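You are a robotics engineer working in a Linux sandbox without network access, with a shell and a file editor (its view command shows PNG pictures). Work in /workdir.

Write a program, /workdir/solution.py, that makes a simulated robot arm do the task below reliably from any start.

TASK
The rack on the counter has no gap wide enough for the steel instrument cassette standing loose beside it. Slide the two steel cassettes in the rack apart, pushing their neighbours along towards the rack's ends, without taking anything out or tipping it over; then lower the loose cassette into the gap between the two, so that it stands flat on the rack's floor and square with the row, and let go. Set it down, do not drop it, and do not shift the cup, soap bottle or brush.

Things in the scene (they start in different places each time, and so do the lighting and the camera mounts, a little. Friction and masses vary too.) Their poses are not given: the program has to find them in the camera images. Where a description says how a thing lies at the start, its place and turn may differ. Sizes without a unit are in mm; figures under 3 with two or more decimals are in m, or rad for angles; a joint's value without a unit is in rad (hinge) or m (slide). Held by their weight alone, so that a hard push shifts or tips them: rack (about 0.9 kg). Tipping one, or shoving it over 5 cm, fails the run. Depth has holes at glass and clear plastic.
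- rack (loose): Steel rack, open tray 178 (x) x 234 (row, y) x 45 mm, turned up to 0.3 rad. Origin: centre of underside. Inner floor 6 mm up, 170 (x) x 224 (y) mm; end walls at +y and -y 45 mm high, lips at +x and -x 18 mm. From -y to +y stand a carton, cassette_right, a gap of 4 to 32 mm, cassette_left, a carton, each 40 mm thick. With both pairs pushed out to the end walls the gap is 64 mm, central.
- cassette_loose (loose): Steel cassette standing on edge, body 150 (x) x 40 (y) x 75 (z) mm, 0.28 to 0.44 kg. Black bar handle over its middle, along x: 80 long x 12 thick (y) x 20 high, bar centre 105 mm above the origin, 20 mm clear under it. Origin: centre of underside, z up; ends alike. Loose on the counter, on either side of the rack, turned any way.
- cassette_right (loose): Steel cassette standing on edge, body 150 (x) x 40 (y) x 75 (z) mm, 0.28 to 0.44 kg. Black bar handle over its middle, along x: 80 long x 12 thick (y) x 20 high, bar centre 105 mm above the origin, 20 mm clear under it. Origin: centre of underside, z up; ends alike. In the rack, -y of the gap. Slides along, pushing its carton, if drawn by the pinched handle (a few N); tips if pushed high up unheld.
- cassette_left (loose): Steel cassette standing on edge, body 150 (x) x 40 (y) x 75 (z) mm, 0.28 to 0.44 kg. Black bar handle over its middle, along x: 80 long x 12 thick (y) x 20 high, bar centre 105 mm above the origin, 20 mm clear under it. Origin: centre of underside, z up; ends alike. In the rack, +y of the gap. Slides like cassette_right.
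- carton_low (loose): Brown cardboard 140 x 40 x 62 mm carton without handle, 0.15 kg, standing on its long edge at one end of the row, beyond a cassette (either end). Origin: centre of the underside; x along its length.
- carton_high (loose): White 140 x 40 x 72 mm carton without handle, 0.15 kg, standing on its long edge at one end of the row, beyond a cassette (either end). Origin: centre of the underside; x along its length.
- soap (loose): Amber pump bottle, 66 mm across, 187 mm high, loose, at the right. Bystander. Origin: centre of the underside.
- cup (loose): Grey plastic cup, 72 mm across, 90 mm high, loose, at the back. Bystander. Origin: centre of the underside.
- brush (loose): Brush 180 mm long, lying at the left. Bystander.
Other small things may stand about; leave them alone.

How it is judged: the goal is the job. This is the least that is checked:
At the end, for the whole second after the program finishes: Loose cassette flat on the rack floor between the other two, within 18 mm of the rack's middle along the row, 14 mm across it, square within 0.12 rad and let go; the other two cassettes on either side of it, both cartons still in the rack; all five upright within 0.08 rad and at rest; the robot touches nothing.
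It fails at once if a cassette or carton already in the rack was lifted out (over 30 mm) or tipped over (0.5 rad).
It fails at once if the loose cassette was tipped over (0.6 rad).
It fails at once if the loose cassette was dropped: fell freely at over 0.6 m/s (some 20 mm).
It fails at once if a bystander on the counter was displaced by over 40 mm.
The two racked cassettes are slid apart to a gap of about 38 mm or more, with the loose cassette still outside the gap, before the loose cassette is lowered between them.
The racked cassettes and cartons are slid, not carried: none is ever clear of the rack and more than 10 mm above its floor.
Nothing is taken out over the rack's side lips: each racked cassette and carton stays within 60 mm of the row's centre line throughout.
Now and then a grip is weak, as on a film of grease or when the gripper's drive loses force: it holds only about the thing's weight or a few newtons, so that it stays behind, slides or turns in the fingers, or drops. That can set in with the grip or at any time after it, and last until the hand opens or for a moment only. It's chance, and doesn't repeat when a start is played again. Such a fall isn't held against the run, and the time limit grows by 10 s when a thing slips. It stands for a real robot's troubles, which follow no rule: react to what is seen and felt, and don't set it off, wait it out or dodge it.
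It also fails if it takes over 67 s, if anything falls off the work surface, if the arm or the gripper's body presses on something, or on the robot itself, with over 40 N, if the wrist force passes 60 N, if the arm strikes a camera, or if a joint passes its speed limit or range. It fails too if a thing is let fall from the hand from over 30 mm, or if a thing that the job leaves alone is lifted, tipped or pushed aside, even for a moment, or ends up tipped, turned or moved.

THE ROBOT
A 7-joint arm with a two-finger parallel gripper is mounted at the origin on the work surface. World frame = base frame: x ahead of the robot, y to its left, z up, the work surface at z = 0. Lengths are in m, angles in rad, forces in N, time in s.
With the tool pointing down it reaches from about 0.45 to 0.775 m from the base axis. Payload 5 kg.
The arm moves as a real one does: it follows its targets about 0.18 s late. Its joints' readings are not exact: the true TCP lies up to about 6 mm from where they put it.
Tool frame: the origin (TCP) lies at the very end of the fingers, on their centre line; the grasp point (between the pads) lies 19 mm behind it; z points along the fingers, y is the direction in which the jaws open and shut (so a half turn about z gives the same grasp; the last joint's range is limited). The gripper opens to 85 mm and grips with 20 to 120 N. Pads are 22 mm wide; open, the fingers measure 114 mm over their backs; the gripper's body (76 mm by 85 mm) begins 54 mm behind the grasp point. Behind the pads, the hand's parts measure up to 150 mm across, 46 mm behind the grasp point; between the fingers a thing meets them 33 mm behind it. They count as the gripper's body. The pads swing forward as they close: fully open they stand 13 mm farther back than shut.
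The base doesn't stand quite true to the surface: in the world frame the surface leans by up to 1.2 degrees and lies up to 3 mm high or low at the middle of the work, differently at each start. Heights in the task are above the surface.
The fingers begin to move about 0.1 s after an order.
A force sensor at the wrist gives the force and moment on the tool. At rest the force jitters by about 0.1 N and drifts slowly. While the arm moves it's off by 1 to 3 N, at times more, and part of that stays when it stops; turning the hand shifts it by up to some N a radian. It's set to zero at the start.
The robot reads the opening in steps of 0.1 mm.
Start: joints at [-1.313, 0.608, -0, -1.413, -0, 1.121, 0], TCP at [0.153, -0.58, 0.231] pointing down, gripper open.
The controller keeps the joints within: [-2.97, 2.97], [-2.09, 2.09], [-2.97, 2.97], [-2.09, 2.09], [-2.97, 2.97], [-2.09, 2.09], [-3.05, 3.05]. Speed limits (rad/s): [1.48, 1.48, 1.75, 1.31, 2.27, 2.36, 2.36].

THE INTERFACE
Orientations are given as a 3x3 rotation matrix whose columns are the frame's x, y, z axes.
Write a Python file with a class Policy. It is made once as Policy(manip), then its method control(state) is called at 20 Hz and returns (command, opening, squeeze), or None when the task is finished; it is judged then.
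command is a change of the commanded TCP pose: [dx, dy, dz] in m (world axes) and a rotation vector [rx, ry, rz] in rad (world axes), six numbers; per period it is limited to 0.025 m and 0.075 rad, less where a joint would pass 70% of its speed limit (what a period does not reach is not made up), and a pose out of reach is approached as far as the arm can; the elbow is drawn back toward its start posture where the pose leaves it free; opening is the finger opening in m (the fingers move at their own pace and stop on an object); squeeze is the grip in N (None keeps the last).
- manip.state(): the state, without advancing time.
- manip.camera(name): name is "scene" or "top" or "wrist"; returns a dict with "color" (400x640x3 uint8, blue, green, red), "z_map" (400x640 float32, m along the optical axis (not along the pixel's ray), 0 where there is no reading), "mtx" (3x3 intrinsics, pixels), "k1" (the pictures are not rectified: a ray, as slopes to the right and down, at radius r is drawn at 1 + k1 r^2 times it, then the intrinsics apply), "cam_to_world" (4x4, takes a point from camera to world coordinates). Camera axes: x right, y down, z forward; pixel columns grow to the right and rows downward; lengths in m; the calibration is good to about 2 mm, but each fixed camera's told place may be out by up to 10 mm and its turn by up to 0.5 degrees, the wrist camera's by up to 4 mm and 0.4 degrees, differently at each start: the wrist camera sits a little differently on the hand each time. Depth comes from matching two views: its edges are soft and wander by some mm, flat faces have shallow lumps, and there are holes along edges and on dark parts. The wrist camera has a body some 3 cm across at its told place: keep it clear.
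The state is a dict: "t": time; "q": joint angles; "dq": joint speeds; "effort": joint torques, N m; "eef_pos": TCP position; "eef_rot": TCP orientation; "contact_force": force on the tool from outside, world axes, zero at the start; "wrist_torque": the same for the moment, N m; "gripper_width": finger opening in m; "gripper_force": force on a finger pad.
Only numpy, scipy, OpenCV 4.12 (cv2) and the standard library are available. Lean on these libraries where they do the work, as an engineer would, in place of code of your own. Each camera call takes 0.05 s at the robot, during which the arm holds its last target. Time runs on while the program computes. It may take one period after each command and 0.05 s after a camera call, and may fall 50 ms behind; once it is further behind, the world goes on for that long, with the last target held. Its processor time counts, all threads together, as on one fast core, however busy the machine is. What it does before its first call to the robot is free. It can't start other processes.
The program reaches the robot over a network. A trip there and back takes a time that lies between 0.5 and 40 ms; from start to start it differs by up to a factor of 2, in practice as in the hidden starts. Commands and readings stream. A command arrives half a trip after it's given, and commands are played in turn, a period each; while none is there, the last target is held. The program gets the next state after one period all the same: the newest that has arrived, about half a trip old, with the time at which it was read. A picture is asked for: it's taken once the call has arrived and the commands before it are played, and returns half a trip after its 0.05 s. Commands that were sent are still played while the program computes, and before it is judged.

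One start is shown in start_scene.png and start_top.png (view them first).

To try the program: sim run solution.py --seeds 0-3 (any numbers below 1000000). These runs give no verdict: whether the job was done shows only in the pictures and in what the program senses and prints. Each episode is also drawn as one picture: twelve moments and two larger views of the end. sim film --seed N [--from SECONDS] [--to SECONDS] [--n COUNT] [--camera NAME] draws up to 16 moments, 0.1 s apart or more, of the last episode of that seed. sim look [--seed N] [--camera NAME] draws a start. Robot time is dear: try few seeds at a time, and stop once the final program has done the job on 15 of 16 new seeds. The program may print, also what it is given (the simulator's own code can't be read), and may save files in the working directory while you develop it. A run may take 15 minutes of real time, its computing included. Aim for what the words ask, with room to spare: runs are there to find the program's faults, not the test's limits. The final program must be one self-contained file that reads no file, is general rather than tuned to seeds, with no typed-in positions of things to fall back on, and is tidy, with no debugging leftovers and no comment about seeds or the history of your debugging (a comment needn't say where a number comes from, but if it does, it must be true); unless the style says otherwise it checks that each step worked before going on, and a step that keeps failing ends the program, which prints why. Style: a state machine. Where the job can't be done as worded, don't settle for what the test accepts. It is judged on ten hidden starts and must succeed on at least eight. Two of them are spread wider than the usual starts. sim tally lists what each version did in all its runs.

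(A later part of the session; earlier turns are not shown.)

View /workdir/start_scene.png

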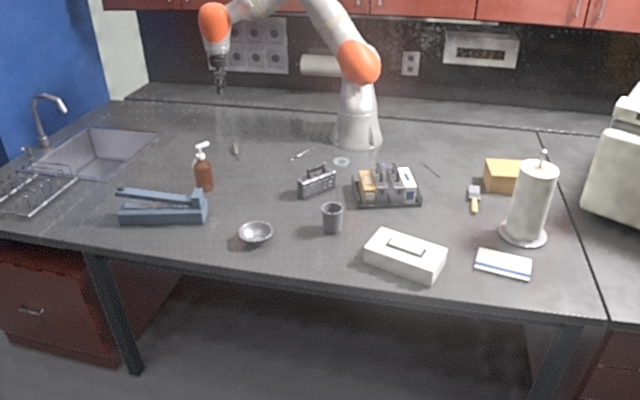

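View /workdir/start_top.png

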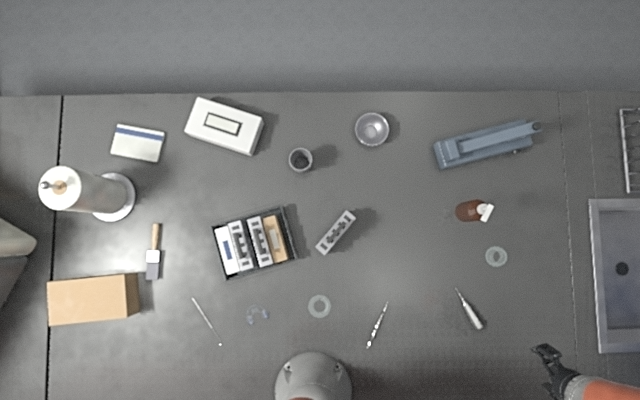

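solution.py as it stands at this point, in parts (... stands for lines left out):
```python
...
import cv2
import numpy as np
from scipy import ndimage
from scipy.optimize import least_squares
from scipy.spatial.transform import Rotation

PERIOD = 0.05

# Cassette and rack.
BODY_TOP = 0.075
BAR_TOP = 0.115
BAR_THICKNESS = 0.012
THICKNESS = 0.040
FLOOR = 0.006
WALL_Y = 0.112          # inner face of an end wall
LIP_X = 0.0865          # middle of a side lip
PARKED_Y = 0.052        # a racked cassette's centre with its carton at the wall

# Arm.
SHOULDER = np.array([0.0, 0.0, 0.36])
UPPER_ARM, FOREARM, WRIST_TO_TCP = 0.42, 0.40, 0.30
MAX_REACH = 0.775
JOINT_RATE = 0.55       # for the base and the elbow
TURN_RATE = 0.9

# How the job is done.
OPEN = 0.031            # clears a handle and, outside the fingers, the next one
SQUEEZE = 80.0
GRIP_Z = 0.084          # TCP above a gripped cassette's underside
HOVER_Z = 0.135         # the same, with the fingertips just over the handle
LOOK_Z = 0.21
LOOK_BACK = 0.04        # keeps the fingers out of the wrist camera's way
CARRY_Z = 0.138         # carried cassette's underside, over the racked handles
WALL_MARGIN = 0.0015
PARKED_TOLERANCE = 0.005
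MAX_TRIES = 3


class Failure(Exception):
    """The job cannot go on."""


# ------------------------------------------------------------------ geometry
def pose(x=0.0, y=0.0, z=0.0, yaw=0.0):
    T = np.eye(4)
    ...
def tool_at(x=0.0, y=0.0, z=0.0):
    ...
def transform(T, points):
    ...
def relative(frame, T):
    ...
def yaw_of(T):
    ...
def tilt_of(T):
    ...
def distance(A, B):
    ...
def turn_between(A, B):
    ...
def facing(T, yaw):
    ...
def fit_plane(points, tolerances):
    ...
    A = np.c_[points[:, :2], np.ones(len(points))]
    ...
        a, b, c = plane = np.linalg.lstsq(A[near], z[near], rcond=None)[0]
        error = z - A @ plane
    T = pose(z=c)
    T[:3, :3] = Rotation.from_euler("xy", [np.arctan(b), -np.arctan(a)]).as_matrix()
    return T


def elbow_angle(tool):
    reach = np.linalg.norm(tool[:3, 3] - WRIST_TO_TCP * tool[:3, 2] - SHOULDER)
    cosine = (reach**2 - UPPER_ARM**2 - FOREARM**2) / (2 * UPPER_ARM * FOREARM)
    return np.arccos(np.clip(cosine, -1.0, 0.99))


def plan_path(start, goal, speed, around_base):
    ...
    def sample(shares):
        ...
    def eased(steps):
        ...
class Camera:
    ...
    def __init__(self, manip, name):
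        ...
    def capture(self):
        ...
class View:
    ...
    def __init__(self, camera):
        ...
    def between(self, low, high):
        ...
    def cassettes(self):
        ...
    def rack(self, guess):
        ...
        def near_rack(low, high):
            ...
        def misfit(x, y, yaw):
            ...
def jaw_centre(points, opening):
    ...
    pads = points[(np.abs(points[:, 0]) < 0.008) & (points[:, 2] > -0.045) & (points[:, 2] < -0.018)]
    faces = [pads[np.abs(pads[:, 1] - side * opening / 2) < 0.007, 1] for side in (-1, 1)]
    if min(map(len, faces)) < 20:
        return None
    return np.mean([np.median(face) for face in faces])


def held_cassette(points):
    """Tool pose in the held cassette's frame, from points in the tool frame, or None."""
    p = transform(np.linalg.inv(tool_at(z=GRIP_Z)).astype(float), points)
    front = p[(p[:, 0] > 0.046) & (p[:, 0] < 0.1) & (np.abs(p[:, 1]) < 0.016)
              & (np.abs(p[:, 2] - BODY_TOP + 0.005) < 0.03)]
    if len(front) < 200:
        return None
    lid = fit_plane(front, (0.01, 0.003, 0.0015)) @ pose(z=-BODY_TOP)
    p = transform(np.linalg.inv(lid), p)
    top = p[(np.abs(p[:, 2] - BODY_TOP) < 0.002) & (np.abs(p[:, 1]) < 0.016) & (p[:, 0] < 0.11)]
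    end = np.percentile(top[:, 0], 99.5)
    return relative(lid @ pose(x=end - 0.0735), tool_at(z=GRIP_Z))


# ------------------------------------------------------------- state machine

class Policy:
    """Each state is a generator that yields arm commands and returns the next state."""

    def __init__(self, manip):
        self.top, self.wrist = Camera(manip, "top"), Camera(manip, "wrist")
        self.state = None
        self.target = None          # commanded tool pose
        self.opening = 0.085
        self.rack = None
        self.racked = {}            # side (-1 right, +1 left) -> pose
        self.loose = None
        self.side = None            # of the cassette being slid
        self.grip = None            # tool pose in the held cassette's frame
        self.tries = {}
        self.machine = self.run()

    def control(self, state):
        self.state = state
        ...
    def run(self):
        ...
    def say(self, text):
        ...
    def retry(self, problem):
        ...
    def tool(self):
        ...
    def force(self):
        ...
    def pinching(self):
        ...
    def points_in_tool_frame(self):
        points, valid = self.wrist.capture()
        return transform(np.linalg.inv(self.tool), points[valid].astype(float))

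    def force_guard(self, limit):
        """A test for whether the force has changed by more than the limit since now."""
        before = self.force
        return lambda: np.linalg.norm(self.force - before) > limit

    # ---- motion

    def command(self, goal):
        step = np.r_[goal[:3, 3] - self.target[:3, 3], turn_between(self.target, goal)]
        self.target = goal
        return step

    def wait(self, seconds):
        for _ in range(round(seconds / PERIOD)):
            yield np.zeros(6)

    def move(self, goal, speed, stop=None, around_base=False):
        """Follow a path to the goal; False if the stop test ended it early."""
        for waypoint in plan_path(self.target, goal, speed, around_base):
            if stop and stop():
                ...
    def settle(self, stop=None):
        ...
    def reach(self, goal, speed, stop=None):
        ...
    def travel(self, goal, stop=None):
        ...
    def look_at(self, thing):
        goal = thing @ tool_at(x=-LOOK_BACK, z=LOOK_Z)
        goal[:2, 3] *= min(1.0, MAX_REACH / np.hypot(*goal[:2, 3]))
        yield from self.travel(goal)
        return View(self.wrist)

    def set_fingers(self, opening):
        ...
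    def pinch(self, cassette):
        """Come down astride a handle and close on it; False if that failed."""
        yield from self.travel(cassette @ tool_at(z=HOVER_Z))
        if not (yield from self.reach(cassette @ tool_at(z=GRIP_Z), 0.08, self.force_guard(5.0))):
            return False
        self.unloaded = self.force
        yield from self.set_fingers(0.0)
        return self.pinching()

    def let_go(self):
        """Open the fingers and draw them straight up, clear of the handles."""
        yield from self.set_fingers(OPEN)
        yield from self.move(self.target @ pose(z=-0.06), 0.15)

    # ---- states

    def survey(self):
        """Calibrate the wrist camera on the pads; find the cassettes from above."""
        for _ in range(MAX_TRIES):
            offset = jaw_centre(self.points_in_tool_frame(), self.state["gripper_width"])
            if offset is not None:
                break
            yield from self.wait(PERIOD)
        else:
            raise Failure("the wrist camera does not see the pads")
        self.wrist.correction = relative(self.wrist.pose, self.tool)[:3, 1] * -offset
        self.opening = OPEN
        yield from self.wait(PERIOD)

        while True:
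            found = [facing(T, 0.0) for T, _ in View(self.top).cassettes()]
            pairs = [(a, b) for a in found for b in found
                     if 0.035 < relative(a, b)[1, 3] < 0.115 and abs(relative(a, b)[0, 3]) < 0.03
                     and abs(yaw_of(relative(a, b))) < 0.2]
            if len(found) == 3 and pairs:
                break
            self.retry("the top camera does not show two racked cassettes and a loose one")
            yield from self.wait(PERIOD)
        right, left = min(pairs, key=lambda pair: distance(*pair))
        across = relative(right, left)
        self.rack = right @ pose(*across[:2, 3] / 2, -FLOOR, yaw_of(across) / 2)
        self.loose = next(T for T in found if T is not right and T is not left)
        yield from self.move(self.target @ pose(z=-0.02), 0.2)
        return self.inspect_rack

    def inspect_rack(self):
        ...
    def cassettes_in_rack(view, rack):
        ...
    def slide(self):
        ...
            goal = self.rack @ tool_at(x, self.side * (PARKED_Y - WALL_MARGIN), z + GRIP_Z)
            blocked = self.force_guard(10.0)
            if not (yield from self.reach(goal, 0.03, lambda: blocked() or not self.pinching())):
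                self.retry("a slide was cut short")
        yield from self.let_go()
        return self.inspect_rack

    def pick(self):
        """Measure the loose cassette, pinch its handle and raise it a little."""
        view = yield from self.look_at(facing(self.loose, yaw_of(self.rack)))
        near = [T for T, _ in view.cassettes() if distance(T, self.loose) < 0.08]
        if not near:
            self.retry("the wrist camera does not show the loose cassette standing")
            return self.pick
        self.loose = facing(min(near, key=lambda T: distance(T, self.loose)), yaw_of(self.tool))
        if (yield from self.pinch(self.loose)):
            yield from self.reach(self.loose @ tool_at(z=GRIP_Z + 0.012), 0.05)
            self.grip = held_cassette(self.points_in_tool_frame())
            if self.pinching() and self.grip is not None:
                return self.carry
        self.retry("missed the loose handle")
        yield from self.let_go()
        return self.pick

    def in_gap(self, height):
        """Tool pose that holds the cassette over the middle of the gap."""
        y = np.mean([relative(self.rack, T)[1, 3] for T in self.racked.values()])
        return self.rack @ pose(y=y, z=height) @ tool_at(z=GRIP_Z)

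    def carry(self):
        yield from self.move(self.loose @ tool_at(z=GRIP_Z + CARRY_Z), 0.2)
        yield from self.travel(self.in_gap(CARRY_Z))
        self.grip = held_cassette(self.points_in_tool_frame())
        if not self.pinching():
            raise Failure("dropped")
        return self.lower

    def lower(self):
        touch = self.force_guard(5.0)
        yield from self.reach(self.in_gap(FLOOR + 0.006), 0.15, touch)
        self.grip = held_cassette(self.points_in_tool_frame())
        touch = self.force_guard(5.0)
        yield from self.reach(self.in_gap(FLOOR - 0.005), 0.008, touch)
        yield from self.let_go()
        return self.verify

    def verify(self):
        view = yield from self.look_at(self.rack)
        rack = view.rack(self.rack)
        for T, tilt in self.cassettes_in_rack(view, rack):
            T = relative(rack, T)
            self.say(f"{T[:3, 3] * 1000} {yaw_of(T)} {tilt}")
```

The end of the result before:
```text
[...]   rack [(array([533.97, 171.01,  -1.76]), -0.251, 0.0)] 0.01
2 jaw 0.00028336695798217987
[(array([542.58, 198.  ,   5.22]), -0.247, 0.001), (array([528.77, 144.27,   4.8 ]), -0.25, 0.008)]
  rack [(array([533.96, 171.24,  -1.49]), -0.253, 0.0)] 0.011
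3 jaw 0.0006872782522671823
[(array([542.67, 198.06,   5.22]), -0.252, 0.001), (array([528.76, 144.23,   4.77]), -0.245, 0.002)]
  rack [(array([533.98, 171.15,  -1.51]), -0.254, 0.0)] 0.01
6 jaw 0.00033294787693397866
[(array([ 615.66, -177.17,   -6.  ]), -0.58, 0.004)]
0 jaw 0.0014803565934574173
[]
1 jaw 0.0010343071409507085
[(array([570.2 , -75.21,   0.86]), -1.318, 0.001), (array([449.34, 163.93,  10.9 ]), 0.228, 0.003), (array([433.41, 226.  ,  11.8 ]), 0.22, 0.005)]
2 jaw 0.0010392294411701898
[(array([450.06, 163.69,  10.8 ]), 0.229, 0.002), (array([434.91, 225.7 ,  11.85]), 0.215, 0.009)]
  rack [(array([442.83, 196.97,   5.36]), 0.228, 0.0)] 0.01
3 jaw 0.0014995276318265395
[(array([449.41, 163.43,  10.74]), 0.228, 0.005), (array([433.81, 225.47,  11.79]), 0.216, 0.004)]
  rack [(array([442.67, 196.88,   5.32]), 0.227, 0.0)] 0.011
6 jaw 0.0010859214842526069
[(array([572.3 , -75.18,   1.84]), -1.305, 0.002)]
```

```bash
cd /workdir; cat > go.sh <<'E'
cat solution.py devtail.py > dev.py; sim run dev.py --seeds $1
E
bash go.sh 0-2
```

```text
seed 0: ran (35.12 s)
  peaks (forces smoothed over 0.04 s; joint_speed as a share of its limit): {'wrist_N': 32.87, 'joint_speed': 0.39}
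  printed:
      0.0 s  survey
      0.4 s  inspect_rack
      5.6 s    gap 24 mm
      5.6 s  slide
     10.8 s  inspect_rack
     11.8 s    gap 45 mm
     11.8 s  slide
     16.9 s  inspect_rack
     17.9 s    gap 60 mm
     17.9 s  pick
     24.5 s  carry
     28.6 s  lower
     32.8 s  verify
     33.7 s  [ -1.73 -48.74   5.86] -0.00571203317203828 0.004418036334964003
     33.7 s  [-1.07  1.79  6.07] 0.012642783111671252 0.002437201514292725
     33.7 s  [-3.17 51.09  5.99] 0.004960556365580484 0.002966349834099498
     33.7 s  done: the cassette stands in the gap
    log 53971
seed 1: ran (33.04 s)
  peaks (forces smoothed over 0.04 s; joint_speed as a share of its limit): {'wrist_N': 9.89, 'joint_speed': 0.35}
  printed:
      0.0 s  survey
      0.4 s  inspect_rack
      3.7 s    gap 11 mm
      3.7 s  slide
      9.2 s  inspect_rack
     10.3 s    gap 35 mm
     10.3 s  slide
     15.8 s  inspect_rack
     16.8 s    gap 60 mm
     16.8 s  pick
     23.0 s  carry
     26.5 s  lower
     30.8 s  verify
     31.7 s  [ -3.44 -49.13   5.88] -0.0013154268198464335 0.00326144192068579
     31.7 s  [-0.3   1.56  5.81] 0.002845139079127665 0.0032262324862892765
     31.7 s  [ 2.37 50.4   6.01] -0.007936224545409674 0.005210091905108903
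     31.7 s  done: the cassette stands in the gap
    log 49182
seed 2: ran (34.13 s)
  peaks (forces smoothed over 0.04 s; joint_speed as a share of its limit): {'wrist_N': 25.6, 'joint_speed': 0.39}
  printed:
      0.0 s  survey
      0.5 s  inspect_rack
      5.3 s    gap 16 mm
      5.3 s  slide
     10.8 s  inspect_rack
     11.8 s    gap 39 mm
     11.8 s  slide
     17.3 s  inspect_rack
     18.3 s    gap 60 mm
     18.3 s  pick
     24.3 s  carry
     27.5 s  lower
     31.8 s  verify
     32.7 s  [  0.83 -50.69   6.44] -9.074644257029546e-05 0.003768703586147687
     32.7 s  [-0.08 -1.62  6.33] -0.005788007871892053 0.0011429911788862924
     32.7 s  [ 1.28 49.76  6.54] -0.0036361921726190613 0.004875408210796751
     32.7 s  done: the cassette stands in the gap
    log 71450
seed 0 drawn, picture: /workdir/pics/film_14_0.png
seed 1 drawn, picture: /workdir/pics/film_14_1.png
seed 2 drawn, picture: /workdir/pics/film_14_2.png
3 run
```

```bash
cd /workdir; cat > tr.py <<'E'
import pickle,sys,numpy as np
import solution as S
np.set_printoptions(precision=1,suppress=True,linewidth=200,floatmode='fixed')
pics,log,msgs=pickle.load(open(f'data/r{sys.argv[1]}.pkl','rb'))
k=int(sys.argv[2])
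for a,b in zip(sys.argv[3::2],sys.argv[4::2]):
  for st,T,o in [l for l in log if float(a)<=l[0]['t']<=float(b)][::k]:
    R=st['eef_rot']
    print(f"{st['t']:.2f}",st['eef_pos']*1e3,'err',(T[:3,3]-st['eef_pos'])*1e3,'F',st['contact_force']@R*[1,-1,-1],'M',st['wrist_torque']@R*10,f"w {st['gripper_width']*1e3:.1f} g {st['gripper_force']:.0f}")
  print()
E
python3 tr.py 53971 2 7.5 10.8 22.3 26 29.5 32.8
cat > t2.py <<'E'
import pickle,sys,numpy as np,cv2
import solution as S
from t1m import M
np.set_printoptions(precision=1,suppress=True)
pics,log,msgs=pickle.load(open(f'data/r{sys.argv[1]}.pkl','rb'))
ims=[]
for n,st,d in pics:
    if n=='wrist' and st['gripper_width']<.02:
        p,v=S.Camera(M(d),n).capture();P=(p-st['eef_pos'])@st['eef_rot']
        g=S.held_cassette(P[v])
        print(round(st['t'],2),None if g is None else (g[:3,3]*1e3,S.Rotation.from_matrix((g@S.tool_at())[:3,:3]).as_rotvec()*1e3))
        h=cv2.applyColorMap(np.clip((P[...,2]+.05)/.2*255,0,255).astype('u1'),cv2.COLORMAP_TURBO);h[~v]=0
        ims.append(np.hstack([d['color'],h]))
cv2.imwrite('a.png',np.vstack(ims[:3]))
E
cat > t1m.py <<'E'
class M:
    def __init__(s,d): s.d=d
    def camera(s,n): return s.d
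E
for i in 49182 71450 53971; do python3 t2.py $i; done
```

View /workdir/a.png

```text
7.54 [433.4 225.9 103.7] err [-0.1  0.1 -8.0] F [-1.4 -0.1 -0.4] M [-0.5 -0.4 -0.3] w 31.0 g 0
7.64 [433.3 226.0  99.3] err [ 0.0  0.0 -3.7] F [-1.9 -0.7 -0.6] M [-0.4 -0.6  0.0] w 31.0 g 0
7.74 [433.3 226.0  97.0] err [ 0.0  0.0 -1.4] F [-1.8 -0.2 -0.2] M [-0.4 -0.4 -0.2] w 31.0 g 0
7.84 [433.3 226.0  96.1] err [ 0.0  0.0 -0.5] F [-1.5 -0.5  0.0] M [-0.4 -0.6 -0.2] w 31.0 g 0
7.94 [433.3 226.0  95.8] err [ 0.0 -0.0 -0.2] F [-1.6 -0.4  0.1] M [-0.3 -0.5 -0.0] w 31.0 g 0
8.04 [433.3 226.0  95.7] err [ 0.0 -0.0 -0.0] F [-1.7 -0.4  0.1] M [-0.5 -0.6 -0.1] w 31.0 g 0
8.14 [433.3 226.0  95.6] err [ 0.0 -0.0 -0.0] F [-1.6 -0.5  0.1] M [-0.3 -0.6 -0.1] w 27.5 g 0
8.24 [433.3 226.0  95.6] err [ 0.0 -0.0  0.0] F [-1.3 -2.3  2.0] M [-6.8 -0.3 -0.3] w 12.8 g 2
8.34 [433.4 225.9  95.7] err [-0.1  0.1 -0.1] F [-2.7 -2.2  6.1] M [-5.2 -2.6 -0.6] w 10.7 g 78
8.44 [433.4 225.9  95.7] err [-0.1  0.2 -0.1] F [-2.8 -2.3  6.0] M [-5.1 -2.6 -0.4] w 10.7 g 78
8.54 [433.4 225.9  95.7] err [-0.3  1.2 -0.1] F [-2.6 -2.5  6.0] M [-5.7 -2.5 -0.5] w 10.7 g 78
8.64 [433.3 226.1  95.7] err [-0.7  2.8 -0.1] F [-3.0 -4.5  7.5] M [-9.5 -2.8 -0.4] w 10.7 g 78
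8.74 [433.2 226.8  95.8] err [-1.1  4.4 -0.1] F [-2.0 -4.9  6.8] M [-10.8  -1.5   0.1] w 10.7 g 78
8.84 [432.9 228.3  95.8] err [-1.4  5.6 -0.0] F [-1.8 -3.7  5.0] M [-8.2 -0.4 -0.1] w 10.7 g 78
8.94 [432.5 230.3  95.8] err [-1.6  6.5 -0.0] F [-2.4 -5.3  6.2] M [-11.7  -0.7  -0.1] w 10.7 g 78
9.04 [431.9 232.7  95.8] err [-1.6  6.8 -0.0] F [-2.3 -5.0  6.0] M [-10.8  -0.6  -0.2] w 10.7 g 78
9.14 [431.3 235.5  95.9] err [-1.6  6.6 -0.0] F [-1.5 -4.6  5.3] M [-10.2  -0.6  -0.1] w 10.7 g 78
9.24 [430.6 238.2  95.9] err [-1.4  5.9 -0.0] F [-1.7 -4.1  4.2] M [-9.6 -0.6  0.1] w 10.7 g 78
9.34 [430.0 240.7  95.9] err [-1.1  4.8 -0.0] F [-1.4 -3.8  3.9] M [-9.3 -0.6  0.1] w 10.7 g 78
9.44 [429.5 242.9  95.9] err [-0.8  3.1 -0.0] F [-2.0 -3.5  4.0] M [-8.8 -0.6 -0.1] w 10.7 g 78
9.54 [429.2 244.5  96.0] err [-0.4  1.5 -0.0] F [-1.5 -3.7  2.6] M [-8.3 -0.5 -0.1] w 10.7 g 78
9.64 [429.0 245.4  96.0] err [-0.2  0.7 -0.0] F [-1.5 -4.1  3.2] M [-8.2 -0.6 -0.0] w 10.7 g 78
9.74 [428.9 245.7  96.0] err [-0.1  0.4 -0.0] F [-2.0 -3.9  3.1] M [-8.5 -0.5 -0.0] w 10.7 g 78
9.84 [428.9 245.8  96.0] err [-0.1  0.2 -0.0] F [-1.8 -4.0  3.1] M [-8.4 -0.5 -0.1] w 10.7 g 78
9.94 [428.8 245.9  95.9] err [-0.0  0.2  0.0] F [-1.8 -0.5  0.2] M [-0.3 -0.7 -0.1] w 14.3 g 0
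10.04 [428.8 246.0  95.9] err [0.0 0.0 0.0] F [-2.0 -0.8  0.1] M [-0.5 -0.7 -0.2] w 29.0 g 0
10.14 [428.8 246.0  95.9] err [ 0.0 -0.0  0.0] F [-2.0 -0.8 -0.0] M [-0.6 -0.6  0.0] w 31.0 g 0
10.24 [428.8 246.0  95.9] err [ 0.0 -0.0  1.2] F [-1.9 -0.9  0.2] M [-0.5 -0.5 -0.3] w 31.0 g 0
10.34 [428.7 246.0  96.0] err [ 0.1 -0.1  9.3] F [-2.0 -1.0 -0.3] M [-0.6 -0.6 -0.2] w 31.0 g 0
10.44 [428.7 246.0  97.8] err [ 0.3 -0.2 20.7] F [-1.9  0.2 -1.0] M [-0.5 -0.8 -0.2] w 31.0 g 0
10.54 [428.8 245.9 104.1] err [ 0.4 -0.3 29.2] F [-0.9 -1.3 -0.5] M [-0.5 -0.6 -0.1] w 31.0 g 0
10.64 [429.0 245.8 114.9] err [ 0.3 -0.4 31.7] F [-1.5 -2.6 -0.5] M [-0.6 -0.6 -0.2] w 31.0 g 0
10.74 [429.2 245.7 128.0] err [ 0.1 -0.4 26.7] F [-1.4 -1.8  0.6] M [-0.3 -0.6 -0.1] w 31.0 g 0

22.34 [573.9 -75.8 127.4] err [ -0.1   0.2 -16.1] F [-0.5  0.1  0.2] M [0.0 0.1 0.1] w 31.0 g 0
22.44 [573.9 -75.7 121.1] err [ -0.1   0.2 -17.3] F [-0.7 -0.3  0.1] M [-0.0  0.1 -0.0] w 31.0 g 0
22.54 [573.9 -75.7 114.0] err [ -0.1   0.2 -17.2] F [-0.6 -0.2 -0.2] M [ 0.1  0.3 -0.1] w 31.0 g 0
22.64 [573.8 -75.6 106.7] err [ -0.1   0.2 -15.6] F [-0.0 -1.2  0.2] M [-0.2  0.2 -0.0] w 31.0 g 0
22.74 [573.8 -75.5  99.8] err [ -0.1   0.2 -12.6] F [-0.3 -0.3  0.8] M [-0.1 -0.0 -0.0] w 31.0 g 0
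22.84 [573.7 -75.4  93.9] err [-0.0  0.1 -8.0] F [-0.4  0.8 -0.6] M [-0.1  0.2 -0.0] w 31.0 g 0
22.94 [573.7 -75.3  89.5] err [ 0.0  0.0 -3.7] F [-0.8 -0.4 -0.1] M [ 0.1  0.2 -0.0] w 31.0 g 0
23.04 [573.6 -75.3  87.2] err [ 0.1  0.0 -1.3] F [ 0.1 -0.4  0.1] M [-0.1  0.2 -0.1] w 31.0 g 0
23.14 [573.7 -75.3  86.3] err [ 0.0 -0.0 -0.5] F [-0.2 -0.1  0.1] M [-0.1  0.4  0.0] w 31.0 g 0
23.24 [573.7 -75.3  86.0] err [ 0.0  0.0 -0.2] F [-0.0 -0.3  0.1] M [-0.3  0.1  0.1] w 31.0 g 0
23.34 [573.7 -75.3  85.9] err [ 0.0  0.0 -0.0] F [-0.1 -0.0  0.0] M [-0.1  0.0  0.2] w 31.0 g 0
23.44 [573.7 -75.3  85.8] err [-0.0 -0.0 -0.0] F [-0.3 -0.1 -0.0] M [-0.1  0.2 -0.0] w 27.5 g 0
23.54 [573.7 -75.3  85.8] err [ 0.0 -0.0  0.0] F [-0.6 -3.2  2.3] M [-5.4 -0.1  0.1] w 12.8 g 1
23.64 [573.8 -75.3  85.9] err [-0.0 -0.0 -0.1] F [-0.0 -0.3  2.7] M [-1.1  0.2 -0.0] w 10.7 g 79
23.74 [573.8 -75.3  85.9] err [-0.0 -0.0  0.4] F [-0.1 -0.2  2.6] M [-1.1  0.2  0.2] w 10.7 g 79
23.84 [573.7 -75.3  85.9] err [-0.0 -0.0  3.7] F [0.2 0.1 0.3] M [-0.2  0.5  0.0] w 10.7 g 78
23.94 [573.6 -75.3  86.5] err [ 0.2 -0.1  7.5] F [ 0.2  0.5 -3.3] M [-0.0  0.0  0.2] w 10.7 g 78
24.04 [573.6 -75.3  88.9] err [ 0.2 -0.1  8.4] F [-0.6 -0.4 -3.6] M [-0.1  0.1  0.1] w 10.7 g 78
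24.14 [573.6 -75.3  92.4] err [ 0.1 -0.1  5.4] F [-0.3  0.1 -2.6] M [-0.2  0.2 -0.0] w 10.7 g 78
24.24 [573.7 -75.4  95.4] err [ 0.1 -0.1  2.4] F [ 0.1  0.9 -2.4] M [-0.0  0.2  0.0] w 10.7 g 78
24.34 [573.7 -75.4  96.9] err [ 0.1 -0.0  0.9] F [ 0.3 -0.1 -2.4] M [0.1 0.2 0.1] w 10.7 g 78
24.44 [573.7 -75.4  97.4] err [ 0.1 -0.0  0.4] F [ 0.1 -0.2 -2.8] M [-0.2  0.2 -0.1] w 10.7 g 78
24.54 [573.7 -75.4  97.6] err [ 0.1 -0.0  1.2] F [-0.0 -0.1 -2.9] M [-0.0  0.2 -0.1] w 10.7 g 78
24.71 [573.6 -75.4  97.7] err [ 0.2 -0.1  8.5] F [-0.0 -0.3 -3.2] M [-0.0  0.1 -0.0] w 10.7 g 78
24.81 [573.6 -75.4  99.3] err [ 0.3 -0.3 20.1] F [-0.6 -0.7 -4.1] M [ 0.1  0.1 -0.0] w 10.7 g 78
24.91 [573.6 -75.5 105.2] err [ 0.3 -0.4 31.3] F [-0.9 -0.3 -4.6] M [-0.2  0.1 -0.0] w 10.7 g 78
25.01 [573.7 -75.6 116.0] err [ 0.3 -0.6 39.8] F [ 1.0 -1.1 -4.3] M [-0.1  0.1  0.1] w 10.7 g 78
25.11 [573.9 -75.8 131.1] err [ 0.2 -0.6 44.5] F [-0.1 -0.1 -4.7] M [ 0.1  0.1 -0.1] w 10.7 g 78
25.21 [574.1 -76.0 148.9] err [ 0.1 -0.6 45.1] F [ 1.5  0.7 -2.2] M [ 0.1  0.1 -0.0] w 10.7 g 78
25.31 [574.3 -76.3 167.8] err [-0.1 -0.5 41.6] F [ 0.4 -0.4 -2.4] M [-0.1 -0.0  0.0] w 10.7 g 78
25.41 [574.4 -76.5 186.1] err [-0.1 -0.4 33.8] F [-1.6 -0.2 -2.8] M [-0.1  0.1 -0.1] w 10.7 g 78
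25.51 [574.4 -76.7 201.9] err [-0.2 -0.3 21.9] F [ 1.4  0.5 -2.5] M [-0.2  0.2  0.0] w 10.7 g 78
25.61 [574.4 -76.9 213.7] err [-0.4  1.3 10.1] F [ 0.8  0.2 -2.2] M [-0.0  0.4  0.2] w 10.7 g 78
25.71 [574.3 -76.8 220.0] err [-0.9  5.3  3.9] F [-0.1 -0.7 -1.9] M [-0.1  0.4 -0.1] w 10.7 g 78
25.81 [574.0 -75.5 222.4] err [-1.8 10.5  1.5] F [ 0.5 -0.3 -2.6] M [-0.3  0.4 -0.0] w 10.7 g 78
25.91 [573.5 -72.2 223.3] err [-2.8 15.9  0.7] F [ 0.5  0.1 -2.5] M [-0.2  0.5 -0.1] w 10.7 g 78

29.52 [443.6 197.3 155.2] err [ -0.4   0.3 -31.7] F [-2.2  1.9 -4.2] M [-0.4 -0.7 -0.2] w 10.7 g 78
29.62 [443.4 197.5 141.5] err [ -0.4   0.3 -28.3] F [-2.5  0.9 -4.8] M [-0.3 -0.7 -0.1] w 10.7 g 78
29.73 [443.3 197.6 128.9] err [ -0.3   0.2 -23.2] F [-2.3  0.0 -4.1] M [-0.4 -0.7  0.1] w 10.7 g 78
29.82 [443.1 197.7 118.1] err [ -0.2   0.2 -16.5] F [-1.1  0.9 -3.3] M [-0.3 -0.6 -0.2] w 10.7 g 78
29.93 [443.0 197.8 109.8] err [-0.0  0.1 -8.7] F [-0.8 -0.0 -4.6] M [-0.4 -0.4 -0.1] w 10.7 g 78
30.02 [442.8 197.8 104.5] err [ 0.1  0.1 -3.5] F [-2.1 -0.5 -3.6] M [-0.4 -0.6 -0.1] w 10.7 g 78
30.12 [442.8 197.8 102.2] err [ 0.1  0.1 -1.2] F [-2.0 -0.5 -2.7] M [-0.3 -0.7 -0.3] w 10.7 g 78
30.23 [442.8 197.8 101.4] err [ 0.1  0.0 -0.3] F [-1.6 -0.4 -3.0] M [-0.5 -0.7 -0.3] w 10.7 g 78
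30.32 [442.8 197.9 101.1] err [ 0.1  0.0 -0.1] F [-1.7 -0.5 -3.0] M [-0.4 -0.5 -0.1] w 10.7 g 78
30.49 [442.8 197.8 101.0] err [ 0.1  0.0 -0.0] F [-1.6 -0.4 -2.7] M [-0.6 -0.7  0.0] w 10.7 g 78
30.59 [442.8 197.8 101.0] err [ 0.1  0.0 -0.2] F [-1.5 -0.5 -2.9] M [-0.4 -0.6 -0.0] w 10.7 g 78
30.69 [442.8 197.8 100.9] err [ 0.1  0.0 -0.5] F [-1.7 -0.5 -2.7] M [-0.5 -0.5 -0.1] w 10.7 g 78
30.79 [442.9 197.9 100.7] err [ 0.1  0.0 -0.7] F [-1.7 -0.3 -2.6] M [-0.5 -0.5 -0.1] w 10.7 g 78
30.89 [442.8 197.9 100.5] err [ 0.1  0.0 -1.0] F [-1.8 -0.5 -2.7] M [-0.5 -0.6 -0.1] w 10.7 g 78
30.99 [442.8 197.9 100.1] err [ 0.1  0.0 -1.2] F [-1.7 -0.5 -2.4] M [-0.4 -0.7 -0.1] w 10.7 g 78
31.09 [442.8 197.9  99.6] err [ 0.1  0.0 -1.4] F [-1.7 -0.7 -2.8] M [-0.5 -0.4 -0.1] w 10.7 g 78
31.19 [442.8 197.9  99.0] err [ 0.1  0.1 -1.5] F [-1.6 -0.5 -2.7] M [-0.5 -0.5 -0.2] w 10.7 g 78
31.29 [442.8 197.9  98.4] err [ 0.1  0.0 -1.6] F [-1.6 -0.2 -3.2] M [-0.5 -0.6 -0.2] w 10.7 g 78
31.39 [442.8 197.9  97.7] err [ 0.1  0.0 -1.7] F [-1.9 -0.5 -2.8] M [-0.5 -0.5 -0.2] w 10.7 g 78
31.49 [442.8 197.9  96.9] err [ 0.1  0.0 -1.8] F [-2.0 -0.5 -2.6] M [-0.6 -0.6 -0.2] w 10.7 g 78
31.59 [442.8 197.9  96.2] err [ 0.1  0.0 -1.8] F [-1.9 -0.5 -2.8] M [-0.5 -0.5 -0.1] w 10.7 g 78
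31.69 [442.8 197.9  95.4] err [0.0 0.0 0.0] F [-4.6  0.8 10.9] M [ 1.7 -5.3 -0.4] w 10.7 g 80
31.79 [442.8 198.0  95.3] err [-0.0 -0.1  0.1] F [-12.2  -1.7  34.7] M [ -2.9 -20.3  -0.3] w 10.7 g 84
31.89 [442.8 198.0  95.3] err [-0.0 -0.0  0.1] F [-1.5 -0.3  0.3] M [-0.4 -0.3 -0.2] w 14.3 g 0
31.99 [442.8 197.9  95.3] err [-0.0 -0.0  0.1] F [-1.6 -0.6  0.2] M [-0.5 -0.4 -0.1] w 29.0 g 0
32.09 [442.8 197.9  95.4] err [ 0.0 -0.0  0.1] F [-1.6 -0.5 -0.0] M [-0.4 -0.6 -0.2] w 31.0 g 0
32.19 [442.8 197.9  95.4] err [ 0.0 -0.0  1.2] F [-1.7 -0.5  0.2] M [-0.5 -0.6 -0.3] w 31.0 g 0
32.29 [442.8 197.9  95.5] err [ 0.1 -0.1  9.3] F [-1.6 -0.6 -0.3] M [-0.3 -0.8 -0.1] w 31.0 g 0
32.39 [442.7 197.9  97.3] err [ 0.3 -0.2 20.7] F [-1.7 -0.4 -0.7] M [-0.4 -0.5 -0.0] w 31.0 g 0
32.49 [442.8 197.8 103.6] err [ 0.4 -0.3 29.2] F [-1.0  0.8 -0.2] M [-0.4 -0.5 -0.2] w 31.0 g 0
32.59 [443.0 197.7 114.4] err [ 0.3 -0.4 31.7] F [-2.5 -1.1  0.1] M [-0.5 -0.6 -0.2] w 31.0 g 0
32.69 [443.2 197.6 127.5] err [ 0.1 -0.3 26.7] F [-1.2  0.3  1.0] M [-0.5 -0.5 -0.1] w 31.0 g 0
32.79 [443.5 197.5 140.1] err [-2.2 -0.8 18.6] F [-2.1 -0.8  2.0] M [-0.5 -0.7 -0.2] w 31.0 g 0

22.96 (array([-0.2,  0. , 83. ]), array([ -4.4, -12.7,   0. ]))
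26.48 (array([-0.6,  0.1, 83. ]), array([ -7.1, -13.7,   0. ]))
28.3 (array([-0.6,  0. , 83.2]), array([ -3.4, -10.5,   0. ]))
24.33 (array([-0.6, -0. , 82.7]), array([  0.2, -12. ,  -0. ]))
27.52 (array([-0.6, -0. , 82.8]), array([  2.3, -11. ,  -0. ]))
29.35 (array([-0.5, -0. , 82.9]), array([  2. , -10.5,  -0. ]))
24.54 (array([ 0.3, -0. , 83.2]), array([  1.9, -16.5,  -0. ]))
28.56 (array([ 0.3, -0. , 83.2]), array([  0.8, -16.6,  -0. ]))
30.38 (array([ 0.3, -0. , 83. ]), array([  2.1, -19.1,  -0. ]))
```

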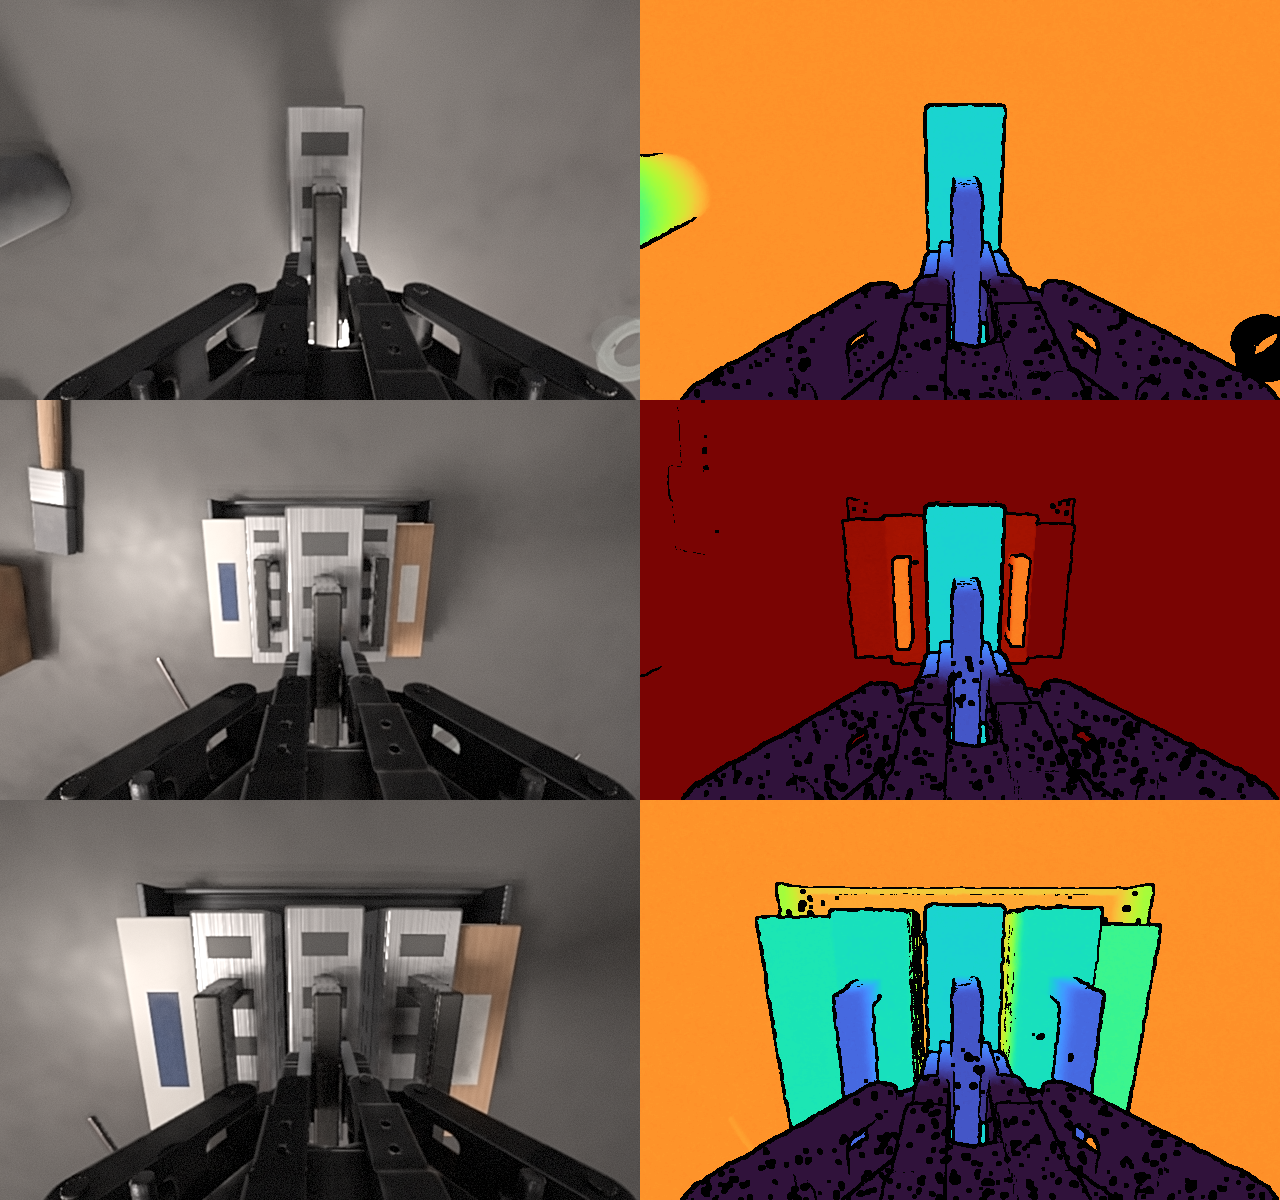

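```bash
cd /workdir; cat > ed.py <<'E'
s=open('solution.py').read()
def rep(a,b):
    global s
    assert s.count(a)==1,a
    s=s.replace(a,b)
rep("MAX_REACH = 0.775\n","MIN_REACH, MAX_REACH = 0.42, 0.775\n")
rep("SQUEEZE = 80.0","SQUEEZE = 60.0")
rep("LOOK_Z = 0.21\n","LOOK_Z = 0.23           # also clears the soap bottle\n")
rep("CARRY_Z = 0.138 ","CARRY_Z = 0.140 ")
rep("MAX_TRIES = 3\n","CREEP = 0.002           # m/s; the arm is stiff, so it must touch down slowly\nWATCH_EVERY = 0.25      # s between looks at the carried cassette\nMAX_TRIES = 3\n")
rep("        goal[:2, 3] *= min(1.0, MAX_REACH / np.hypot(*goal[:2, 3]))\n",
"        radius = np.hypot(*goal[:2, 3])\n        goal[:2, 3] *= np.clip(radius, MIN_REACH, MAX_REACH) / radius\n")
a=s.index("def held_cassette");b=s.index("# ------------------------------------------------------------- state machine")
s=s[:a]+'''def measure_grip(points):
    """Tool pose in the held cassette's frame, from points in the tool frame, or None.

    Flat pads leave the cassette free only to slide and to turn between them, so
    a line along the top of its body and its handle tells all.
    """
    nominal = tool_at(z=GRIP_Z)
    p = transform(nominal, points)
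    p = p[(np.abs(p[:, 1]) < 0.016) & (np.abs(p[:, 0]) < 0.12) & (p[:, 2] > 0.02) & (p[:, 2] < 0.14)]
    lid = p[(np.abs(p[:, 1]) > 0.01) & (p[:, 0] > 0.025) & (p[:, 2] < BAR_TOP - 0.005)]
    if len(lid) < 200:
        return None

    def level_with(top):
        _, slope, x, z = 0.0, *top
        return pose(x=x, z=z) @ pitch(-np.arctan(slope)) @ pose(z=-BODY_TOP)

    return None


'''+s[b:]
a=s.index("    def level_with(top)");b=s.index("# ------------------------------------------------------------- state machine")
s=s[:a]+'''    frame = fit_line(lid[:, [0, 2]])
    local = transform(np.linalg.inv(frame), p)
    on_lid = np.abs(local[:, 2]) < 0.003
    on_bar = (np.abs(local[:, 2] - (BAR_TOP - BODY_TOP)) < 0.004) & (np.abs(local[:, 1]) < 0.004)
    if min(on_lid.sum(), on_bar.sum()) < 100:
        return None
    end = np.percentile(local[on_lid, 0], 99.5)
    tops = np.r_[local[on_lid], local[on_bar] - [0.0, 0.0, BAR_TOP - BODY_TOP]]
    frame = frame @ pose(x=end - LENGTH / 2) @ fit_line(tops[:, [0, 2]] - [end - LENGTH / 2, 0.0])
    return relative(frame @ pose(z=-BODY_TOP), nominal)


'''+s[b:]
rep("def elbow_angle(",'''def fit_line(xz):
    """Frame whose x axis runs along the line that most of the (x, z) points lie on."""
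    dx, dz, x, z = cv2.fitLine(xz.astype(np.float32), cv2.DIST_L1, 0, 1e-4, 1e-3).ravel()
    T = pose(z=z - x * dz / dx)
    T[:3, :3] = Rotation.from_euler("y", -np.arctan(dz / dx)).as_matrix()
    return T


def elbow_angle(''')
rep("BODY_TOP = 0.075\n","LENGTH = 0.150\nBODY_TOP = 0.075\n")
rep("THICKNESS = 0.040\n","THICKNESS = 0.040\n")
rep('''        self.grip = None            # tool pose in the held cassette's frame
''','''        self.grip = None            # tool pose in the held cassette's frame
        self.grip_bias = None       # takes a measured grip to the true one
        self.watched_at = 0.0
        self.slipped = False
        self.mount = None           # wrist camera pose in the tool frame
''')
rep('''        points, valid = self.wrist.capture()
        return transform(np.linalg.inv(self.tool), points[valid].astype(float))
''','''        points, valid = self.wrist.capture()
        if self.mount is None:
            self.mount = relative(self.tool, self.wrist.pose)
        return transform(self.mount @ np.linalg.inv(self.wrist.pose), points[valid]).astype(float)

    def update_grip(self):
        """Look at the held cassette; True if it has moved in the fingers or left them."""
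        self.watched_at = self.state["t"]
        seen = measure_grip(self.points_in_tool_frame()) if self.pinching() else None
        if seen is None:
            return not self.pinching()
        seen = self.grip_bias @ seen
        if distance(seen, self.grip) < 0.002 and np.linalg.norm(turn_between(seen, self.grip)) < 0.03:
            return False
        self.say(f"  the cassette has slipped {1000 * distance(seen, self.grip):.0f} mm in the fingers")
        self.grip, self.slipped = seen, True
        return True

    def grip_changed(self):
        """Stop test for moves with the cassette in hand."""
        due = self.state["t"] - self.watched_at >= WATCH_EVERY
        return not self.pinching() or (due and self.update_grip())
''')
rep('''        self.wrist.correction = relative(self.wrist.pose, self.tool)[:3, 1] * -offset
''','''        self.wrist.correction = -offset * self.mount[1, :3]
        self.mount = self.mount @ pose(*self.wrist.correction)
''')
rep("if len(found) == 3 and pairs:","if len(found) >= 3 and pairs:")
rep('''        self.loose = next(T for T in found if T is not right and T is not left)
        yield from self.move(self.target @ pose(z=-0.02), 0.2)''','''        self.loose = min((T for T in found if T is not right and T is not left),
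                         key=lambda T: distance(T, self.rack))
        yield from self.move(self.target @ pose(z=-0.04), 0.2)''')
rep("        self.unloaded = self.force\n","")
rep('''        yield from self.move(self.target @ pose(z=-0.06), 0.15)
''','''        yield from self.move(self.target @ pose(z=-0.06), 0.15)

    def set_down(self, place):
        """Lower the held cassette onto a place until it is felt to stand; False if not."""
        for height, speed in ((0.015, 0.18), (0.002, 0.04)):
            while self.pinching():
                struck = self.force_guard(9.0)
                if (yield from self.reach(place @ pose(z=height) @ self.grip, speed,
                                          lambda: struck() or self.grip_changed())):
                    if not self.update_grip():
                        break
                elif struck():
                    return False
                if np.linalg.norm((self.target @ np.linalg.inv(self.grip))[:3, 3] - place[:3, 3]) < 0.001:
                    break
        hanging = self.force[2]
        for _ in range(round(0.006 / CREEP / PERIOD)):
            if not self.pinching():
                break
            if self.force[2] - hanging > 1.8:
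                yield self.command(self.tool)
                return True
            yield self.command(pose(*-CREEP * PERIOD * place[:3, 2]) @ self.target)
        return False
''')
a=s.index("    def pick(self)")
s=s[:a]+'''    def pick(self):
        """Measure the loose cassette and pinch its handle."""
        view = yield from self.look_at(facing(self.loose, yaw_of(self.rack)))
        near = [T for T, _ in view.cassettes() if distance(T, self.loose) < 0.035]
        if not near:
            self.retry("the loose cassette is not where it was seen")
            return self.search
        self.loose = facing(min(near, key=lambda T: distance(T, self.loose)), yaw_of(self.tool))
        if (yield from self.pinch(self.loose)):
            seen = measure_grip(self.points_in_tool_frame())
            if seen is not None:
                self.grip = tool_at(z=GRIP_Z)
                self.grip_bias = self.grip @ np.linalg.inv(seen)
                self.slipped = False
                return self.lift
        self.retry("missed the loose handle")
        yield from self.let_go()
        return self.pick

    def lift(self):
        """Raise the cassette, gently at first, high enough to pass over the row."""
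        for height, speed in ((0.01, 0.04), (CARRY_Z, 0.22)):
            if not (yield from self.move(self.loose @ pose(z=height) @ self.grip, speed, self.grip_changed)):
                return self.put_back
        return self.carry

    def gap(self):
        """Where the cassette is to stand: midway between the two racked ones."""
        y = np.mean([relative(self.rack, T)[1, 3] for T in self.racked.values()])
        return self.rack @ pose(y=y, z=FLOOR)

    def carry(self):
        """Bring the cassette over the gap; if it slips, make for the nearer resting place."""
        if (yield from self.travel(self.gap() @ pose(z=CARRY_Z - FLOOR) @ self.grip, self.grip_changed)):
            return self.lower
        if not self.pinching():
            return self.search
        if distance(self.tool, self.loose) < distance(self.tool, self.gap()):
            return self.put_back
        return self.carry

    def put_back(self):
        """Return a slipping cassette to where it stood, to take hold of it anew."""
        self.retry("the cassette does not stay put in the fingers")
        held = relative(self.loose, self.tool @ np.linalg.inv(self.grip))
        if self.pinching() and np.hypot(*held[:2, 3]) > 0.005:
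            yield from self.move(self.loose @ pose(z=held[2, 3]) @ self.grip, 0.35,
                                 lambda: not self.pinching(), around_base=True)
        yield from self.set_down(self.loose)
        return self.search

    def lower(self):
        """Lower the cassette into the gap and let go once the floor bears it."""
        if (yield from self.set_down(self.gap())):
            yield from self.let_go()
            return self.verify
        if not self.pinching():
            return self.search
        self.retry("the cassette did not come to rest on the rack's floor")
        yield from self.let_go()
        return self.verify

    def search(self):
        """Find the loose cassette again, below the hand."""
        x, y = relative(self.rack, self.tool)[:2, 3]
        below = self.rack @ pose(x, y, yaw=yaw_of(relative(self.rack, self.tool)))
        yield from self.let_go()
        while True:
            view = yield from self.look_at(below)
            found = [T for T, _ in view.cassettes()
                     if all(distance(T, other) > 0.025 for other in self.racked.values())]
            if found:
                break
            self.retry("no loose cassette is seen standing")
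        self.loose = min(found, key=lambda T: distance(T, below))
        if distance(self.loose, self.rack) < 0.05:
            return self.verify
        return self.inspect_rack if distance(below, self.rack) < 0.22 else self.pick

    def verify(self):
        """Check that three cassettes stand in the rack, the middle one central and square."""
        view = yield from self.look_at(self.rack)
        rack = view.rack(self.rack)
        row = [] if rack is None else self.cassettes_in_rack(view, rack)
        if len(row) != 3:
            self.retry("the wrist camera does not show the rack with three cassettes")
            return self.verify
        self.rack = rack
        self.racked = {-1: row[0][0], 1: row[2][0]}
        self.loose = row[1][0]
        placed = relative(rack, self.loose)
        x, y, z = placed[:3, 3]
        tilt = max(tilt for _, tilt in row)
        self.say(f"  placed at x {1000 * x:.1f}, y {1000 * y:.1f}, z {1000 * z:.1f} mm, "
                 f"turned {yaw_of(placed):.3f} rad; greatest tilt {tilt:.3f} rad")
        if abs(x) < 0.009 and abs(y) < 0.012 and abs(z - FLOOR) < 0.003 and abs(yaw_of(placed)) < 0.07 and tilt < 0.05:
            return None
        self.retry("the cassettes do not stand as they should")
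        return self.pick
'''
open('solution.py','w').write(s)
E
python3 ed.py; sed -i 's/held_cassette/measure_grip/' t2.py; for i in 49182 71450 53971; do python3 t2.py $i; done; bash go.sh 3-8
```

```text
22.96 (array([ 1.5,  0. , 83.9]), array([0. , 1.9, 0. ]))
26.48 (array([ 1.,  0., 84.]), array([0. , 2.2, 0. ]))
28.3 (array([ 1.,  0., 84.]), array([0. , 1.8, 0. ]))
24.33 (array([ 1. ,  0. , 83.5]), array([0. , 0.2, 0. ]))
27.52 (array([ 1. ,  0. , 83.5]), array([0. , 0.2, 0. ]))
29.35 (array([ 1. ,  0. , 83.5]), array([0. , 0.2, 0. ]))
24.54 (array([ 1.9,  0. , 84.1]), array([ 0. , -1.3,  0. ]))
28.56 (array([ 1.9,  0. , 84.1]), array([ 0. , -1.6,  0. ]))
30.38 (array([ 1.9,  0. , 84.2]), array([ 0. , -1.1,  0. ]))
seed 3: stopped at 34.53 s: the program stopped with an error, or used up its computing time (34.53 s)
  peaks (forces smoothed over 0.04 s; joint_speed as a share of its limit): {'wrist_N': 6.67, 'joint_speed': 0.42}
  printed:
    Traceback (most recent call last):
      File "/workdir/dev.py", line 666, in control
        _pk.dump((s.pics,s.log,s.msgs),open(f'/workdir/data/r{k}.pkl','wb'))
        ~~~~~~~~^^^^^^^^^^^^^^^^^^^^^^^^^^^^^^^^^^^^^^^^^^^^^^^^^^^^^^^^^^^^
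    OSError: [Errno 27] File too large
      0.0 s  survey
      0.5 s  inspect_rack
      3.4 s    gap 22 mm
      3.4 s  slide
      8.8 s  inspect_rack
      9.9 s    gap 41 mm
      9.9 s  slide
     15.1 s  inspect_rack
     16.1 s    gap 59 mm
     16.1 s  pick
     22.1 s  lift
     24.0 s  carry
     28.1 s  lower
     33.4 s  verify
     34.4 s    placed at x -1.0, y 0.8, z 5.9 mm, turned 0.011 rad; greatest tilt 0.008 rad
     34.4 s  done: the cassette stands in the gap
    log 64457
seed 4: stopped at 46.44 s: the program stopped with an error, or used up its computing time (46.44 s)
  peaks (forces smoothed over 0.04 s; joint_speed as a share of its limit): {'wrist_N': 13.25, 'joint_speed': 0.45}
  printed:
    Traceback (most recent call last):
      File "/workdir/dev.py", line 666, in control
        _pk.dump((s.pics,s.log,s.msgs),open(f'/workdir/data/r{k}.pkl','wb'))
        ~~~~~~~~^^^^^^^^^^^^^^^^^^^^^^^^^^^^^^^^^^^^^^^^^^^^^^^^^^^^^^^^^^^^
    OSError: [Errno 27] File too large
      0.0 s  survey
      0.5 s  inspect_rack
      5.7 s    gap 19 mm
      5.7 s  slide
     11.5 s  inspect_rack
     12.5 s    gap 46 mm
     12.5 s  slide
     15.9 s    a slide was cut short; trying again
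     17.0 s  inspect_rack
     18.1 s    gap 50 mm
     18.1 s  slide
     21.5 s    a slide was cut short; trying again
     22.5 s  inspect_rack
     23.6 s    gap 54 mm
     23.6 s  slide
     28.3 s  inspect_rack
     29.4 s    gap 60 mm
     29.4 s  pick
     35.0 s  lift
     36.9 s  carry
     40.4 s  lower
     45.4 s  verify
     46.4 s    placed at x -0.9, y -0.4, z 6.5 mm, turned 0.002 rad; greatest tilt 0.008 rad
     46.4 s  done: the cassette stands in the gap
    log 56847
seed 5: stopped at 33.12 s: the program stopped with an error, or used up its computing time (33.12 s)
  peaks (forces smoothed over 0.04 s; joint_speed as a share of its limit): {'wrist_N': 4.7, 'joint_speed': 0.42}
  printed:
    Traceback (most recent call last):
      File "/workdir/dev.py", line 666, in control
        _pk.dump((s.pics,s.log,s.msgs),open(f'/workdir/data/r{k}.pkl','wb'))
        ~~~~~~~~^^^^^^^^^^^^^^^^^^^^^^^^^^^^^^^^^^^^^^^^^^^^^^^^^^^^^^^^^^^^
    OSError: [Errno 27] File too large
      0.0 s  survey
      0.5 s  inspect_rack
      3.3 s    gap 21 mm
      3.3 s  slide
      8.8 s  inspect_rack
      9.9 s    gap 45 mm
      9.9 s  slide
     15.0 s  inspect_rack
     16.0 s    gap 60 mm
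     16.0 s  pick
     21.9 s  lift
     23.7 s  carry
     27.2 s  lower
     32.0 s  verify
     33.0 s    placed at x -1.5, y 0.1, z 6.5 mm, turned -0.007 rad; greatest tilt 0.007 rad
     33.0 s  done: the cassette stands in the gap
    log 65448
seed 6: stopped at 37.33 s: the program stopped with an error, or used up its computing time (37.33 s)
  peaks (forces smoothed over 0.04 s; joint_speed as a share of its limit): {'wrist_N': 7.24, 'joint_speed': 0.42}
  printed:
    Traceback (most recent call last):
      File "/workdir/dev.py", line 666, in control
        _pk.dump((s.pics,s.log,s.msgs),open(f'/workdir/data/r{k}.pkl','wb'))
        ~~~~~~~~^^^^^^^^^^^^^^^^^^^^^^^^^^^^^^^^^^^^^^^^^^^^^^^^^^^^^^^^^^^^
    OSError: [Errno 27] File too large
      0.0 s  survey
      0.5 s  inspect_rack
      5.0 s    gap 28 mm
      5.0 s  slide
     10.1 s  inspect_rack
     11.2 s    gap 44 mm
     11.2 s  slide
     16.2 s  inspect_rack
     17.2 s    gap 60 mm
     17.2 s  pick
     24.2 s  lift
     26.0 s  carry
     31.1 s  lower
     36.2 s  verify
     37.2 s    placed at x -0.5, y 0.3, z 5.8 mm, turned 0.004 rad; greatest tilt 0.002 rad
     37.2 s  done: the cassette stands in the gap
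    log 46750
seed 7: stopped at 33.77 s: the program stopped with an error, or used up its computing time (33.77 s)
  peaks (forces smoothed over 0.04 s; joint_speed as a share of its limit): {'wrist_N': 6.47, 'joint_speed': 0.38}
  printed:
    Traceback (most recent call last):
      File "/workdir/dev.py", line 666, in control
        _pk.dump((s.pics,s.log,s.msgs),open(f'/workdir/data/r{k}.pkl','wb'))
        ~~~~~~~~^^^^^^^^^^^^^^^^^^^^^^^^^^^^^^^^^^^^^^^^^^^^^^^^^^^^^^^^^^^^
    OSError: [Errno 27] File too large
      0.0 s  survey
      0.5 s  inspect_rack
      3.8 s    gap 20 mm
      3.8 s  slide
      9.2 s  inspect_rack
     10.2 s    gap 41 mm
     10.2 s  slide
     15.5 s  inspect_rack
     16.6 s    gap 60 mm
     16.6 s  pick
     22.3 s  lift
     24.2 s  carry
     27.7 s  lower
     32.7 s  verify
     33.7 s    placed at x -0.9, y -0.4, z 6.6 mm, turned -0.006 rad; greatest tilt 0.005 rad
     33.7 s  done: the cassette stands in the gap
    log 66415
seed 8: stopped at 37.50 s: the program stopped with an error, or used up its computing time (37.5 s)
  peaks (forces smoothed over 0.04 s; joint_speed as a share of its limit): {'wrist_N': 9.54, 'joint_speed': 0.37}
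  printed:
    Traceback (most recent call last):
      File "/workdir/dev.py", line 666, in control
        _pk.dump((s.pics,s.log,s.msgs),open(f'/workdir/data/r{k}.pkl','wb'))
        ~~~~~~~~^^^^^^^^^^^^^^^^^^^^^^^^^^^^^^^^^^^^^^^^^^^^^^^^^^^^^^^^^^^^
    OSError: [Errno 27] File too large
      0.0 s  survey
      0.5 s  inspect_rack
      5.3 s    gap 25 mm
      5.3 s  slide
     10.5 s  inspect_rack
     11.6 s    gap 43 mm
     11.6 s  slide
     16.8 s  inspect_rack
     17.8 s    gap 60 mm
     17.8 s  pick
     24.5 s  lift
     26.4 s  carry
     31.1 s  lower
     36.4 s  verify
     37.4 s    placed at x 0.2, y -0.9, z 5.8 mm, turned 0.005 rad; greatest tilt 0.007 rad
     37.4 s  done: the cassette stands in the gap
    log 48852
seed 3 drawn, picture: /workdir/pics/film_20_3.png
seed 4 drawn, picture: /workdir/pics/film_20_4.png
seed 5 drawn, picture: /workdir/pics/film_20_5.png
seed 6 drawn, picture: /workdir/pics/film_20_6.png
seed 7 drawn, picture: /workdir/pics/film_20_7.png
seed 8 drawn, picture: /workdir/pics/film_20_8.png
6 run
```

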